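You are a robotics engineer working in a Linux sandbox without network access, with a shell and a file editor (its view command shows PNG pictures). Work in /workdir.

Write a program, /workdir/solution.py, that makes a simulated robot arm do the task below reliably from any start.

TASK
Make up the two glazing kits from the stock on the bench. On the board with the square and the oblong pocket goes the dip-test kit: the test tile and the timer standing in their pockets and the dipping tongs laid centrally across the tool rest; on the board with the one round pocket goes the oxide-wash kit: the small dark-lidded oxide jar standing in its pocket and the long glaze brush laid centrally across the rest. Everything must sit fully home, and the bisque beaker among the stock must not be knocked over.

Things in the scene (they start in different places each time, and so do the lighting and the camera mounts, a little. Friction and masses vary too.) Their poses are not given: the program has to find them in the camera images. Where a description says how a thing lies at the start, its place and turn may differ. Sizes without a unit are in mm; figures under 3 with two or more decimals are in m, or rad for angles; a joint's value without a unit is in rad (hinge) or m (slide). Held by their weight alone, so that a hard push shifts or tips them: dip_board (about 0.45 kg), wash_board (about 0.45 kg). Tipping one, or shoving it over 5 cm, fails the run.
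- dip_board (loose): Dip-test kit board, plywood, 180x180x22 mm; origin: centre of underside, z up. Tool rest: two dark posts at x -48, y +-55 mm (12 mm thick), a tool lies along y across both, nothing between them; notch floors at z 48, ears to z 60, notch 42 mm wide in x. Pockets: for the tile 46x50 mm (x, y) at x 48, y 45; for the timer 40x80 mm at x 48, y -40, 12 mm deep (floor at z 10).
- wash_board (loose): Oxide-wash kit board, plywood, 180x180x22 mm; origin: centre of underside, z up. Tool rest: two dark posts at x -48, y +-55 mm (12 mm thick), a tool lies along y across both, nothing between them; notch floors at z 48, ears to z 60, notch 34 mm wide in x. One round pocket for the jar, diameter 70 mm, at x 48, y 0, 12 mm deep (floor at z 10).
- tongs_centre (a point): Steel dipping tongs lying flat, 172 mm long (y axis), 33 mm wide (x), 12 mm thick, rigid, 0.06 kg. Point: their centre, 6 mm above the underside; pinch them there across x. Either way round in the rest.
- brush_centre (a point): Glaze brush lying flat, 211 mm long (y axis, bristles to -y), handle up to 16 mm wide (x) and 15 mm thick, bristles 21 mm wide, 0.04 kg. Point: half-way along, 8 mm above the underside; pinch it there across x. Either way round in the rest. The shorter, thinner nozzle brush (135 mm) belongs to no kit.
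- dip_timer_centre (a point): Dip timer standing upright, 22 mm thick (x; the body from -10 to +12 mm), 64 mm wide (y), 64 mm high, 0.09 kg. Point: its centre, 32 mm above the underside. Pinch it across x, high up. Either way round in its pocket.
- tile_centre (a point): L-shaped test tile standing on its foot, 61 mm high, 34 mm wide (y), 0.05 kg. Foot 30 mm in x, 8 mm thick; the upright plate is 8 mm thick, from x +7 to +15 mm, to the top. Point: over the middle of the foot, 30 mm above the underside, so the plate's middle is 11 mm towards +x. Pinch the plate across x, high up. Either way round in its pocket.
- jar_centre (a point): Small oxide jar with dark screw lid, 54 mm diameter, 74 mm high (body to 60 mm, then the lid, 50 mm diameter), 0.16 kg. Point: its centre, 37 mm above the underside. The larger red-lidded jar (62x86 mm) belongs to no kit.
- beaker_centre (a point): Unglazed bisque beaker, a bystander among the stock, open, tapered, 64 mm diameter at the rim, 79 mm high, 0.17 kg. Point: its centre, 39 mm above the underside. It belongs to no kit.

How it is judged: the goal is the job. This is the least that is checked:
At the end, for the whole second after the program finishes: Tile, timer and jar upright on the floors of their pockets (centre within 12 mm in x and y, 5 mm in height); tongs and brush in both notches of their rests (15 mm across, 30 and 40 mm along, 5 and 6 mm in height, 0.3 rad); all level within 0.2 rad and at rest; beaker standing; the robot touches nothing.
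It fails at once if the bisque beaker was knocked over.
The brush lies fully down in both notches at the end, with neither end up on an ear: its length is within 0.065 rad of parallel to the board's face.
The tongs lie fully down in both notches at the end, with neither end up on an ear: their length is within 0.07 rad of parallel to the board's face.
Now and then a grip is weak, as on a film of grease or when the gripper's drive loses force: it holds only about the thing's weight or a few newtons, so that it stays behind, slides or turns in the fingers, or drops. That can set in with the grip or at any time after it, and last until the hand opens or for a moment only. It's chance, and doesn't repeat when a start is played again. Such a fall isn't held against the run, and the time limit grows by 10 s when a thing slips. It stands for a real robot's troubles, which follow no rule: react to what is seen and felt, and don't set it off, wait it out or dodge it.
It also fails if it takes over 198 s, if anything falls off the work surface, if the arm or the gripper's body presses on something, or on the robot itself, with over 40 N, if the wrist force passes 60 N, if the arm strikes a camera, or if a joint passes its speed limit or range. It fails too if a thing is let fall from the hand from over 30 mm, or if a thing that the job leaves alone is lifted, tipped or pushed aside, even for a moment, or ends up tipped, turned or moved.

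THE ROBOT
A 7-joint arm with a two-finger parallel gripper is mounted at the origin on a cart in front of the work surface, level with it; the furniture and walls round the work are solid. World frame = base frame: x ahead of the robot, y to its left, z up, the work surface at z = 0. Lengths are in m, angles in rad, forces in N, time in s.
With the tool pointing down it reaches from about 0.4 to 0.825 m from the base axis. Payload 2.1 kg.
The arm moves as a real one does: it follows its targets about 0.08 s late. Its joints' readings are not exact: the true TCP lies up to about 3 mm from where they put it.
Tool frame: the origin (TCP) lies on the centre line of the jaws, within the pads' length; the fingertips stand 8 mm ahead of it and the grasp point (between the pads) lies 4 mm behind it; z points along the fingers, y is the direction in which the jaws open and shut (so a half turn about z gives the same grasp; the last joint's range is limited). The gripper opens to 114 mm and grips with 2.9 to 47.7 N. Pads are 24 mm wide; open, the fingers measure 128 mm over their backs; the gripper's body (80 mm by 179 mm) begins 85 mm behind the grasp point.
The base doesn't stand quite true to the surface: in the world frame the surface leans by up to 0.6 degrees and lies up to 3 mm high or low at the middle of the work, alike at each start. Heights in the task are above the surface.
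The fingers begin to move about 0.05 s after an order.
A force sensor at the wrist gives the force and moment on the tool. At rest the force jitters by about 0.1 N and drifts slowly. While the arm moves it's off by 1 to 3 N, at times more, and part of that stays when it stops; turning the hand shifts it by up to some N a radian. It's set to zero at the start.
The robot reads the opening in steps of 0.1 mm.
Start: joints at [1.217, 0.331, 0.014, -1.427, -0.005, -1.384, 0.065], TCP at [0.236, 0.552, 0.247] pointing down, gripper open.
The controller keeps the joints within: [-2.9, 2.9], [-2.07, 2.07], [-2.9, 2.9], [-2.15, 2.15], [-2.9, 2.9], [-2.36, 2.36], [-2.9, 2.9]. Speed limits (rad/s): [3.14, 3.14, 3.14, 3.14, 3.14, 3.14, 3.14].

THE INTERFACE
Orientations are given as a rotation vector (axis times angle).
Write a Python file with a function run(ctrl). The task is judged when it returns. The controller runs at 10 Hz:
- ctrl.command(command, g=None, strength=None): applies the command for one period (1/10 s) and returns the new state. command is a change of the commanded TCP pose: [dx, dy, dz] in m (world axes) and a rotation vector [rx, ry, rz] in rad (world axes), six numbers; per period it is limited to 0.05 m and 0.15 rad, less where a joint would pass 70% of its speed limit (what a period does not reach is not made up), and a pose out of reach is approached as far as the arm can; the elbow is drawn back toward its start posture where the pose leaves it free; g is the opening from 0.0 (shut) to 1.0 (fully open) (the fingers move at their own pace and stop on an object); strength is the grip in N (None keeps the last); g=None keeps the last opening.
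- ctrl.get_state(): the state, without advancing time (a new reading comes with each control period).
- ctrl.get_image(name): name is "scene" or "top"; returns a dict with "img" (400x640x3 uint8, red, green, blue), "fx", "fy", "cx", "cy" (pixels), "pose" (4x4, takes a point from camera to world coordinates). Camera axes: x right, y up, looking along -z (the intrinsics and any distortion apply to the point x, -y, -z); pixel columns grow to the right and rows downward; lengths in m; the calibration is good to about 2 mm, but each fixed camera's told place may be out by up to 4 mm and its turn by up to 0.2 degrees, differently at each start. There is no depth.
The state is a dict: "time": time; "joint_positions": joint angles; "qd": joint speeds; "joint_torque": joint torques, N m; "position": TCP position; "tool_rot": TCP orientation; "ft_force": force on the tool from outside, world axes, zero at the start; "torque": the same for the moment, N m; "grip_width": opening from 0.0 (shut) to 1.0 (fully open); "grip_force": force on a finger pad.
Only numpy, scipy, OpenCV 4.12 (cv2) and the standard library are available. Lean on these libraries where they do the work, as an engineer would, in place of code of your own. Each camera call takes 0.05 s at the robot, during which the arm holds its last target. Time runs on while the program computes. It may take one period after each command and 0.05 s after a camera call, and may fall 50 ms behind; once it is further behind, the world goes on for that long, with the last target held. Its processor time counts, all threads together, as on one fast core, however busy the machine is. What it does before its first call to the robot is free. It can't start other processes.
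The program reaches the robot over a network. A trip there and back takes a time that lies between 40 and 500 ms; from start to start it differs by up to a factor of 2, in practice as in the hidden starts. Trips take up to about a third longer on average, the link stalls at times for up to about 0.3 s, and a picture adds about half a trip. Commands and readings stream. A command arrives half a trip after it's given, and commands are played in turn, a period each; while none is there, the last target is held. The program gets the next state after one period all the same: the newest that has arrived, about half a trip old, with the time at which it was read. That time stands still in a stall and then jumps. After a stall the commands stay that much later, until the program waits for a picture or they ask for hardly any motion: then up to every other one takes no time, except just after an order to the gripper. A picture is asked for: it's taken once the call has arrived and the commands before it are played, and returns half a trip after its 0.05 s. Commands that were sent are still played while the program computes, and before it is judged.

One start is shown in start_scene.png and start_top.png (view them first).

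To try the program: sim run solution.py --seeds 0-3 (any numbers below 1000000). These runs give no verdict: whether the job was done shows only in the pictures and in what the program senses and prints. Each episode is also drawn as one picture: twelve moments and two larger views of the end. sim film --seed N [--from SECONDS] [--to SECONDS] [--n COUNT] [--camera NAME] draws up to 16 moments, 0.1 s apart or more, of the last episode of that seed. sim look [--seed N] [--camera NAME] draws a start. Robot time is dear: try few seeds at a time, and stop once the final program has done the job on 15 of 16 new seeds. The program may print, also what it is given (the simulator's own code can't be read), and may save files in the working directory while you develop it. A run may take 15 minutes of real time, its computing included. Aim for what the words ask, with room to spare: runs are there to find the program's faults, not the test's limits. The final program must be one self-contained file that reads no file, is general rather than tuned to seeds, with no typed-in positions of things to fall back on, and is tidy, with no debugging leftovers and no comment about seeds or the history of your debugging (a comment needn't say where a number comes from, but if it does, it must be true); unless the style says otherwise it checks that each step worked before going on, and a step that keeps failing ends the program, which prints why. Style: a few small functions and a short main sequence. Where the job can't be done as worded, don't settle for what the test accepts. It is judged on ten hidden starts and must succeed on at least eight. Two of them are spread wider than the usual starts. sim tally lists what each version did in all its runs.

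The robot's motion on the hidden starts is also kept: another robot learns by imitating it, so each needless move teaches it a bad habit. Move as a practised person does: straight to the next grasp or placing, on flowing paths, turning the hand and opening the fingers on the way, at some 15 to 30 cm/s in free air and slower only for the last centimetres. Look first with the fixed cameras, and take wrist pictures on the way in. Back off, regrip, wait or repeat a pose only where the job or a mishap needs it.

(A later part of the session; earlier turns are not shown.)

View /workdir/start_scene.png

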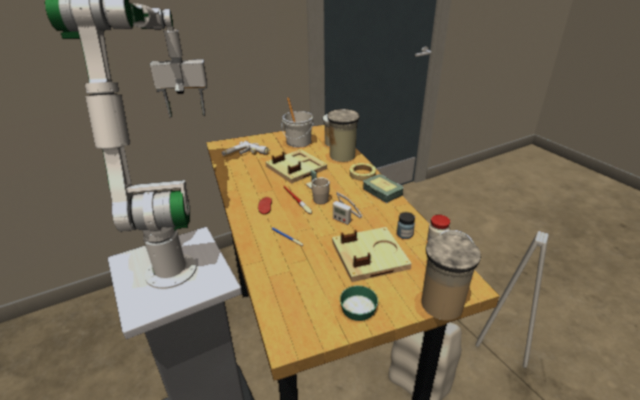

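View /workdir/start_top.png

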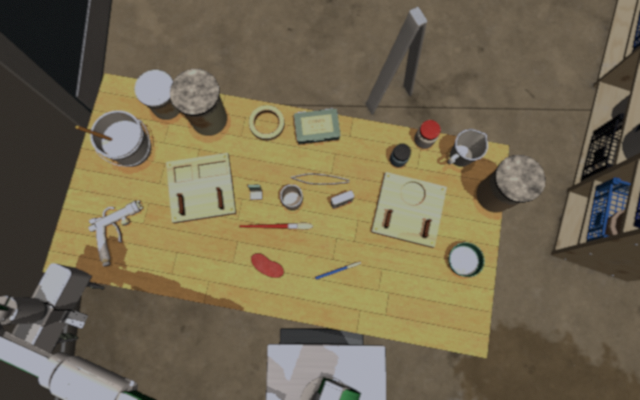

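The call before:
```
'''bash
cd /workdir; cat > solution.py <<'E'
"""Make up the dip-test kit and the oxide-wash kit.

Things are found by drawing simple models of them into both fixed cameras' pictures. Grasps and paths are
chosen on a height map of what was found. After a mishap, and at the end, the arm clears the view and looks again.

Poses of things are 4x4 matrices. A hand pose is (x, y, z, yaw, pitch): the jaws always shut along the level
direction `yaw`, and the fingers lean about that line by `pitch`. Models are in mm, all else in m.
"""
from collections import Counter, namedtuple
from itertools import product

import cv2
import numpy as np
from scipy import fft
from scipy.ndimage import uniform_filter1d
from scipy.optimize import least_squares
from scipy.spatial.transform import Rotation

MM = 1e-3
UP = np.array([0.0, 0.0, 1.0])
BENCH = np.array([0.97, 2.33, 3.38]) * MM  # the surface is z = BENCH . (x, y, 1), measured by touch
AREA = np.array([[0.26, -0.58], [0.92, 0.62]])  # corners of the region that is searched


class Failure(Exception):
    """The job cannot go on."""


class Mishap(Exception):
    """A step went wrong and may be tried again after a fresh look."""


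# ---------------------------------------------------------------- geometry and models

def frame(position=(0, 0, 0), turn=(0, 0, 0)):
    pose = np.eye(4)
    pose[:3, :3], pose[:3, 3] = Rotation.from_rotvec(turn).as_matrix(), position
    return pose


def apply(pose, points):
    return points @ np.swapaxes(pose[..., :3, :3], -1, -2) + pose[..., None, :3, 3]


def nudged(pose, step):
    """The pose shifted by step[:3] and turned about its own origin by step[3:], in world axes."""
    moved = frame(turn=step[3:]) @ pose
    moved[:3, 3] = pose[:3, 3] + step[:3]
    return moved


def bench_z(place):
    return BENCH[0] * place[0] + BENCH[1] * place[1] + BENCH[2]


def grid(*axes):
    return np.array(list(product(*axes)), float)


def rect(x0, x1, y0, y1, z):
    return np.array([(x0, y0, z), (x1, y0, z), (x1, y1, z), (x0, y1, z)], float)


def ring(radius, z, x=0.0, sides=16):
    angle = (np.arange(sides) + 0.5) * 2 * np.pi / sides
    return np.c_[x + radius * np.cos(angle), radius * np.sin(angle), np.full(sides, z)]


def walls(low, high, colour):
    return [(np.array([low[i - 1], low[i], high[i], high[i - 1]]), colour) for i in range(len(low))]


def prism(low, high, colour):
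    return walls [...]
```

View /workdir/v.png

```text
0 245 timer 0.6 w22+28 y-0.4>-0.2 h55 | brush 0.4 w15+28 y-0.0>0.1 h91 | jar 0.3 w54+28 y0.0>0.1 h55 | tile 0.4 w8+28 y0.1>-0.2 h100 | tongs 0.5 w33+28 y-0.2>-0.2 h94
1 230 brush 0.6 w15+28 y0.0>-0.0 h91 | tile 0.5 w8+28 y-0.1>0.2 h55 | timer 0.2 w22+28 y0.5>0.2 h55 | jar 0.3 w54+28 y0.3>0.2 h55 | tongs 0.6 w33+28 y-0.2>0.2 h94
2 259 jar 0.6 w54+28 y-0.5>-0.7 h85 | tile 0.3 w8+28 y-0.5>-0.2 h55 | brush 0.6 w15+28 y0.1>-0.2 h91 | timer 0.5 w22+28 y0.5>-0.2 h55 | tongs 0.4 w33+28 y-0.1>-0.2 h94
3 232 jar 0.7 w54+28 y-0.5>-0.7 h55 | brush 0.5 w15+28 y-0.1>-0.2 h91 | tongs 0.5 w33+28 y0.1>0.0 h94 | timer 0.3 w22+28 y-0.1>0.0 h55 | tile 0.2 w8+28 y-0.0>0.0 h55
24 240 tile 0.5 w8+28 y-0.3>-0.0 h55 | timer 0.2 w22+28 y-0.0>-0.0 h100 | jar 0.4 w54+28 y0.0>-0.2 h55 | brush 0.4 w15+28 y0.1>-0.2 h91 | tongs 0.6 w33+28 y0.4>-0.0 h94
25 213 jar 0.6 w54+28 y-0.5>-0.4 h100 | tile!! 0.2 w8+28 y0.0>-0.0 h20 | timer!! 0.2 w22+28 y-0.1>0.0 h22 | brush 0.3 w15+28 y-0.1>0.1 h106 | tongs!! 0.6 w33+28 y0.2>0.0 h25
26 242 brush 0.5 w15+28 y-0.2>-0.2 h91 | jar 0.3 w54+28 y-0.3>-0.4 h55 | timer 0.3 w22+28 y-0.1>0.1 h55 | tile 0.4 w8+28 y0.1>0.1 h100 | tongs 0.7 w33+28 y0.7>0.1 h94
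27 259 brush 0.7 w15+28 y-0.0>-0.2 h91 | tile 0.5 w8+28 y0.1>-0.1 h85 | jar 0.2 w54+28 y0.0>-0.2 h55 | tongs 0.5 w33+28 y0.1>-0.1 h94 | timer 0.5 w22+28 y0.6>-0.1 h100
44 266 jar 0.6 w54+28 y-0.5>-0.6 h85 | timer 0.4 w22+28 y0.2>0.2 h55 | brush 0.4 w15+28 y-0.0>-0.1 h91 | tile 0.5 w8+28 y-0.4>0.2 h100 | tongs 0.5 w33+28 y0.3>0.2 h94
45 270 jar 0.8 w54+28 y-0.5>-0.5 h55 | timer 0.3 w22+28 y-0.2>0.2 h100 | tongs 0.4 w33+28 y0.4>0.2 h94 | brush 0.5 w15+28 y0.2>0.0 h106 | tile 0.5 w8+28 y-0.4>0.2 h100
46 240 jar 0.7 w54+28 y-0.3>-0.1 h85 | timer 0.3 w22+28 y0.1>0.1 h55 | tongs 0.3 w33+28 y0.0>0.1 h94 | tile 0.4 w8+28 y0.3>0.1 h100 | brush 0.5 w15+28 y-0.3>0.1 h91
47 228 tile 0.6 w8+28 y0.1>-0.2 h85 | brush 0.4 w15+28 y-0.2>0.2 h91 | jar 0.4 w54+28 y0.8>0.4 h55 | tongs 0.5 w33+28 y0.0>-0.2 h94 | timer 0.4 w22+28 y0.5>-0.2 h55
8 255 tile 0.7 w8+28 y-0.4>0.1 h55 | jar 0.5 w54+28 y0.3>0.2 h55 | timer 0.3 w22+28 y0.3>0.1 h55 | tongs 0.5 w33+28 y-0.2>0.1 h94 | brush 1.1 w15+20 y-0.3>-0.1 h106
9 233 brush 0.6 w15+28 y-0.1>0.2 h91 | tile 0.4 w8+28 y0.3>0.1 h85 | timer 0.2 w22+28 y0.2>0.1 h100 | jar 0.3 w54+28 y0.3>0.5 h55 | tongs 0.5 w33+28 y0.0>0.1 h94
10 251 timer 0.7 w22+28 y0.0>-0.2 h55 | tongs 0.5 w33+28 y0.3>-0.2 h94 | jar 0.6 w54+28 y-0.3>-0.1 h55 | tile 0.3 w8+28 y-0.4>-0.2 h100 | brush 0.7 w15+28 y-0.7>0.2 h91
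11 234 brush 0.6 w15+28 y-0.0>-0.2 h91 | jar 0.3 w54+28 y-0.3>-0.4 h55 | tile 0.4 w8+28 y-0.5>-0.2 h55 | tongs 0.8 w33+20 y0.1>-0.2 h94 | timer 0.8 w22+28 y0.8>-0.2 h55
28 252 timer 0.6 w22+28 y0.1>-0.2 h55 | jar 0.5 w54+28 y-0.3>-0.0 h55 | tile 0.4 w8+28 y-0.5>-0.2 h55 | brush 0.6 w15+28 y-0.6>0.2 h91 | tongs 0.5 w33+28 y0.3>-0.2 h94
29 228 tile 0.6 w8+28 y0.6>-0.1 h55 | brush 0.5 w15+28 y0.0>-0.1 h91 | jar 0.2 w54+28 y0.0>-0.1 h55 | timer 0.4 w22+28 y0.6>-0.1 h70 | tongs 0.7 w33+28 y0.7>-0.1 h94
30 247 timer 0.7 w22+28 y-0.2>0.0 h55 | brush 0.4 w15+28 y0.3>-0.2 h91 | jar 0.3 w54+28 y-0.3>-0.5 h55 | tile 0.3 w8+28 y-0.1>0.0 h100 | tongs 0.5 w33+28 y-0.0>0.0 h94
31 253 tile 0.7 w8+28 y0.4>-0.0 h55 | jar 0.2 w54+28 y0.0>-0.2 h55 | brush 0.4 w15+28 y-0.2>-0.2 h91 | timer 0.5 w22+28 y0.6>-0.0 h100 | tongs 1.0 w33+20 y0.2>-0.0 h109
40 233 brush 0.6 w15+28 y-0.4>-0.1 h91 | jar 0.4 w54+28 y0.0>-0.1 h100 | tile 0.5 w8+28 y-0.4>-0.2 h55 | timer 0.2 w22+28 y-0.1>-0.2 h55 | tongs 0.5 w33+28 y0.1>-0.2 h94
41 242 timer 0.6 w22+28 y0.2>0.2 h55 | brush 0.4 w15+28 y0.1>0.0 h91 | jar 0.2 w54+28 y0.0>0.0 h55 | tile 0.3 w8+28 y0.5>0.2 h100 | tongs 0.6 w33+28 y-0.0>0.2 h94
42 234 brush 0.6 w15+28 y-0.2>0.1 h91 | tile 0.3 w8+28 y0.2>0.1 h55 | timer 0.4 w22+28 y0.5>0.1 h55 | jar 0.3 w54+28 y0.0>0.1 h100 | tongs 0.4 w33+28 y-0.2>0.1 h94
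43 246 tongs 0.7 w33+28 y0.4>0.2 h94 | brush 0.4 w15+28 y0.2>-0.1 h91 | jar 0.4 w54+28 y0.0>-0.1 h55 | timer 0.4 w22+28 y-0.2>0.2 h55 | tile 0.4 w8+28 y0.4>0.2 h100
57 239 tile 0.6 w8+28 y-0.2>-0.1 h55 | tongs 0.5 w33+28 y0.3>-0.1 h94 | brush 0.6 w15+28 y-0.5>0.1 h91 | jar 0.4 w54+28 y0.8>0.9 h100 | timer 0.4 w22+28 y-0.2>-0.1 h55
59 251 tile 0.7 w8+28 y0.2>-0.1 h55 | timer 0.2 w22+28 y-0.1>-0.1 h55 | jar 0.5 w54+28 y0.0>0.2 h55 | brush 0.5 w15+28 y-0.1>0.2 h91 | tongs 0.6 w33+28 y0.1>-0.1 h94
4 234 tile 0.7 w8+28 y0.0>-0.2 h55 | jar 0.4 w54+28 y-0.3>-0.4 h85 | timer 0.4 w22+28 y0.1>-0.2 h55 | brush 0.4 w15+28 y0.2>-0.2 h91 | tongs 0.6 w33+28 y0.3>-0.2 h94
5 242 jar 0.6 w54+28 y-0.3>-0.5 h55 | tile 0.4 w8+28 y0.1>-0.1 h85 | timer 0.3 w22+28 y0.2>-0.1 h100 | brush 0.5 w15+28 y-0.2>-0.2 h91 | tongs 0.5 w33+28 y0.1>-0.1 h94
6 268 brush 0.6 w15+28 y-0.4>-0.1 h91 | timer 0.3 w22+28 y0.1>-0.1 h55 | jar 0.3 w54+28 y-0.0>-0.1 h55 | tile 0.4 w8+28 y-0.0>-0.1 h100 | tongs 0.7 w33+28 y-0.0>-0.1 h94
7 227 tongs 0.7 w33+28 y-0.1>-0.1 h94 | tile 0.3 w8+28 y-0.4>-0.1 h55 | timer 0.3 w22+28 y-0.0>-0.1 h100 | jar 0.4 w54+28 y-0.3>-0.1 h55 | brush 0.4 w15+28 y0.2>0.2 h91
20 239 jar 0.6 w54+28 y-0.5>-0.3 h85 | tile 0.5 w8+28 y-0.1>0.0 h55 | timer 0.3 w22+28 y0.4>0.0 h55 | brush 0.5 w15+28 y-0.2>0.2 h91 | tongs 0.5 w33+28 y-0.1>0.0 h94
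21 252 jar 0.7 w54+28 y-0.3>-0.5 h85 | timer 0.3 w22+28 y0.1>-0.2 h55 | brush 0.4 w15+28 y0.0>-0.2 h91 | tile 0.5 w8+28 y-0.7>-0.2 h100 | tongs 0.5 w33+28 y0.3>-0.2 h94
22 262 jar 0.7 w54+28 y-0.5>-0.4 h85 | tile 0.6 w8+28 y0.4>0.1 h55 | timer 0.2 w22+28 y0.1>0.1 h55 | brush 0.4 w15+28 y-0.1>0.2 h91 | tongs 0.6 w33+28 y0.0>0.1 h94
23 200 jar 0.6 w54+28 y-0.5>-0.7 h55 | tile!! 0.2 w8+28 y-0.1>0.0 h20 | timer!! 0.2 w22+28 y-0.2>0.0 h45 | brush 0.3 w15+28 y-0.2>-0.1 h91 | tongs!! 0.4 w33+28 y0.0>0.0 h17
36 284 jar 0.6 w54+28 y-0.5>-0.3 h55 | tongs 0.4 w33+28 y0.0>-0.0 h94 | brush 0.5 w15+28 y-0.2>0.2 h106 | timer 0.5 w22+28 y0.3>-0.0 h55 | tile 1.1 w8+28 y-0.3>-3.2 h100
37 240 tongs 0.7 w33+28 y0.1>0.1 h94 | jar 0.4 w54+28 y0.0>-0.2 h55 | brush 0.4 w15+28 y0.0>-0.2 h106 | tile 0.5 w8+28 y0.5>0.1 h55 | timer 0.3 w22+28 y-0.2>0.1 h55
38 266 jar 0.7 w54+28 y0.5>0.5 h55 | timer 0.3 w22+28 y0.2>0.1 h55 | brush 0.4 w15+28 y-0.0>-0.0 h106 | tongs 0.4 w33+28 y0.3>0.1 h94 | tile 0.8 w8+28 y-0.6>0.1 h100
39 238 jar 0.7 w54+28 y-0.5>-0.7 h55 | brush 0.5 w15+28 y0.2>-0.1 h91 | tile 0.6 w8+28 y-0.3>-0.1 h55 | timer 0.4 w22+28 y0.1>-0.1 h55 | tongs 0.6 w33+28 y-0.2>-0.1 h94
48 249 timer 0.5 w22+28 y0.1>0.1 h55 | jar 0.4 w54+28 y-0.5>-0.5 h55 | tile 0.3 w8+28 y-0.0>0.1 h100 | brush 0.5 w15+28 y0.1>0.0 h106 | tongs 0.4 w33+28 y-0.0>0.1 h94
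49 259 tongs 0.7 w33+28 y-0.2>0.1 h109 | jar 0.4 w54+28 y0.0>0.2 h55 | timer 0.3 w22+28 y0.4>0.1 h55 | tile 0.4 w8+28 y0.4>0.1 h100 | brush 0.6 w15+28 y-0.2>0.2 h106
50 238 tongs 0.7 w33+28 y0.1>0.2 h94 | brush 0.4 w15+28 y-0.0>0.0 h91 | jar 0.3 w54+28 y0.0>0.0 h55 | timer 0.3 w22+28 y0.1>0.2 h100 | tile 0.6 w8+28 y-0.6>0.2 h100
51 219 jar 0.6 w54+28 y-0.5>-0.4 h55 | brush 0.4 w15+28 y-0.3>0.1 h91 | timer 0.4 w22+28 y0.3>-0.1 h55 | tile 0.3 w8+28 y-0.8>-0.1 h55 | tongs 0.5 w33+28 y0.1>-0.1 h94
12 247 jar 0.5 w54+28 y-0.5>-0.7 h55 | tile 0.5 w8+28 y-0.6>-0.2 h85 | timer 0.3 w22+28 y0.3>-0.2 h85 | brush 0.6 w15+28 y-0.2>-0.2 h106 | tongs 0.5 w33+28 y-0.0>-0.2 h94
13 267 tile 0.7 w8+28 y-0.3>-0.1 h100 | jar 0.3 w54+28 y0.0>-0.2 h85 | timer 0.4 w22+28 y0.2>-0.1 h100 | brush 0.5 w15+28 y-0.0>-0.2 h91 | tongs 0.6 w33+28 y0.1>-0.1 h94
14 227 jar 0.6 w54+28 y-0.5>-0.4 h55 | brush 0.4 w15+28 y-0.2>0.1 h91 | tongs 0.4 w33+28 y0.1>0.2 h94 | timer 0.3 w22+28 y-0.2>0.2 h55 | tile 0.5 w8+28 y-0.3>0.2 h55
15 245 brush 0.6 w15+28 y-0.4>-0.1 h91 | jar 0.3 w54+28 y0.0>-0.1 h55 | timer 0.4 w22+28 y0.4>-0.2 h55 | tile 0.4 w8+28 y0.0>-0.2 h55 | tongs 0.7 w33+28 y0.3>-0.2 h94
16 238 tile 0.6 w8+28 y-0.3>-0.1 h70 | jar 0.3 w54+28 y0.0>0.2 h55 | brush 0.4 w15+28 y-0.1>0.2 h91 | tongs 0.4 w33+28 y-0.1>-0.1 h94 | timer 0.5 w22+28 y0.7>-0.1 h55
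17 258 timer 0.6 w22+28 y0.0>-0.1 h55 | jar 0.4 w54+28 y0.0>0.1 h55 | brush 0.7 w15+20 y-0.2>0.1 h106 | tongs 0.5 w33+28 y-0.1>-0.1 h94 | tile 1.1 w8+28 y0.4>-0.1 h100
18 237 jar 0.6 w54+28 y-0.5>-0.5 h55 | brush 0.5 w15+28 y0.3>0.0 h91 | timer 0.5 w22+28 y0.1>-0.2 h55 | tile 0.5 w8+28 y0.3>-0.2 h55 | tongs 0.6 w33+28 y0.3>-0.2 h94
19 253 tile 0.6 w8+28 y-0.1>-0.2 h100 | jar 0.2 w54+28 y-0.3>-0.2 h100 | tongs 0.4 w33+28 y-0.2>-0.2 h94 | brush 0.4 w15+28 y-0.6>0.0 h91 | timer 0.4 w22+28 y0.3>-0.2 h85
32 255 tile 0.7 w8+28 y0.0>-0.1 h55 | jar 0.3 w54+28 y0.0>0.1 h55 | tongs 0.5 w33+28 y0.5>-0.1 h94 | brush 0.4 w15+28 y-0.3>0.1 h91 | timer 0.6 w22+28 y0.6>-0.1 h85
33 247 tile 0.6 w8+28 y0.1>-0.1 h70 | timer 0.2 w22+28 y0.2>-0.1 h55 | jar 0.3 w54+28 y0.0>0.0 h55 | tongs 0.5 w33+28 y-0.1>-0.1 h94 | brush 0.5 w15+28 y0.2>0.0 h91
34 236 tongs 0.6 w33+28 y0.2>0.1 h94 | brush 0.3 w15+28 y0.2>0.2 h91 | jar 0.4 w54+28 y-0.8>-0.6 h55 | tile 0.8 w8+28 y-0.4>-3.1 h100 | timer 1.1 w64+28 y-1.6>-1.5 h55
35 247 jar 0.6 w54+28 y-0.5>-0.3 h100 | timer 0.4 w22+28 y-0.0>0.2 h55 | tile 0.4 w8+28 y0.1>0.2 h55 | tongs 0.4 w33+28 y-0.1>0.2 h94 | brush 0.6 w15+28 y-0.5>0.2 h91
53 253 jar 0.8 w54+28 y-0.5>-0.4 h100 | tile 0.6 w8+28 y0.5>0.2 h55 | timer 0.2 w22+28 y0.5>0.2 h55 | brush 0.8 w15+20 y-0.1>0.1 h91 | tongs 0.4 w33+28 y0.2>0.2 h94
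54 248 jar 0.6 w54+28 y-0.5>-0.7 h55 | tile 0.6 w8+28 y-0.5>0.0 h55 | timer 0.3 w22+28 y0.1>0.0 h55 | brush 0.8 w15+20 y0.2>-0.2 h91 | tongs 0.6 w33+28 y0.3>0.0 h94
55 250 tile 0.6 w8+28 y-0.6>-0.1 h55 | jar 0.3 w54+28 y-0.3>-0.0 h85 | timer 0.5 w22+28 y0.1>-0.1 h100 | tongs 0.5 w33+28 y-0.4>-0.1 h94 | brush 0.5 w15+28 y0.2>0.2 h91
56 234 timer 0.6 w22+28 y-0.2>0.1 h55 | tile 0.3 w8+28 y0.0>0.1 h100 | brush 0.4 w15+28 y-0.2>-0.1 h91 | jar 0.3 w54+28 y0.0>-0.1 h55 | tongs 0.6 w33+28 y0.3>0.1 h94
[1.83 0.29]
dip_board [0.14 0.31 0.49] [0.23 0.42 0.69]
wash_board [0.13 0.25 0.39] [0.19 0.4  0.54]
tub [0.3  0.4  0.51] [0.41 0.48 0.51]
other_tub [0.38 0.43 0.47] [0.47 0.57 0.83]
red_jar [0.42 0.45 0.46] [1.2 1.2 1.2]
jar [0.11 0.18 0.23] [0.15 0.24 0.73]
beaker [0.12 0.21 0.42] [0.13 0.4  0.69]
brush [0.07 0.1  0.15] [0.11 0.18 0.33]
timer [0.09 0.13 0.18] [0.08 0.12 0.39]
tile [0.06 0.17 0.28] [0.11 0.2  0.85]
tongs [0.18 0.26 0.32] [0.12 0.28 0.71]

real	0m35.878s
user	2m3.716s
sys	0m0.895s
```

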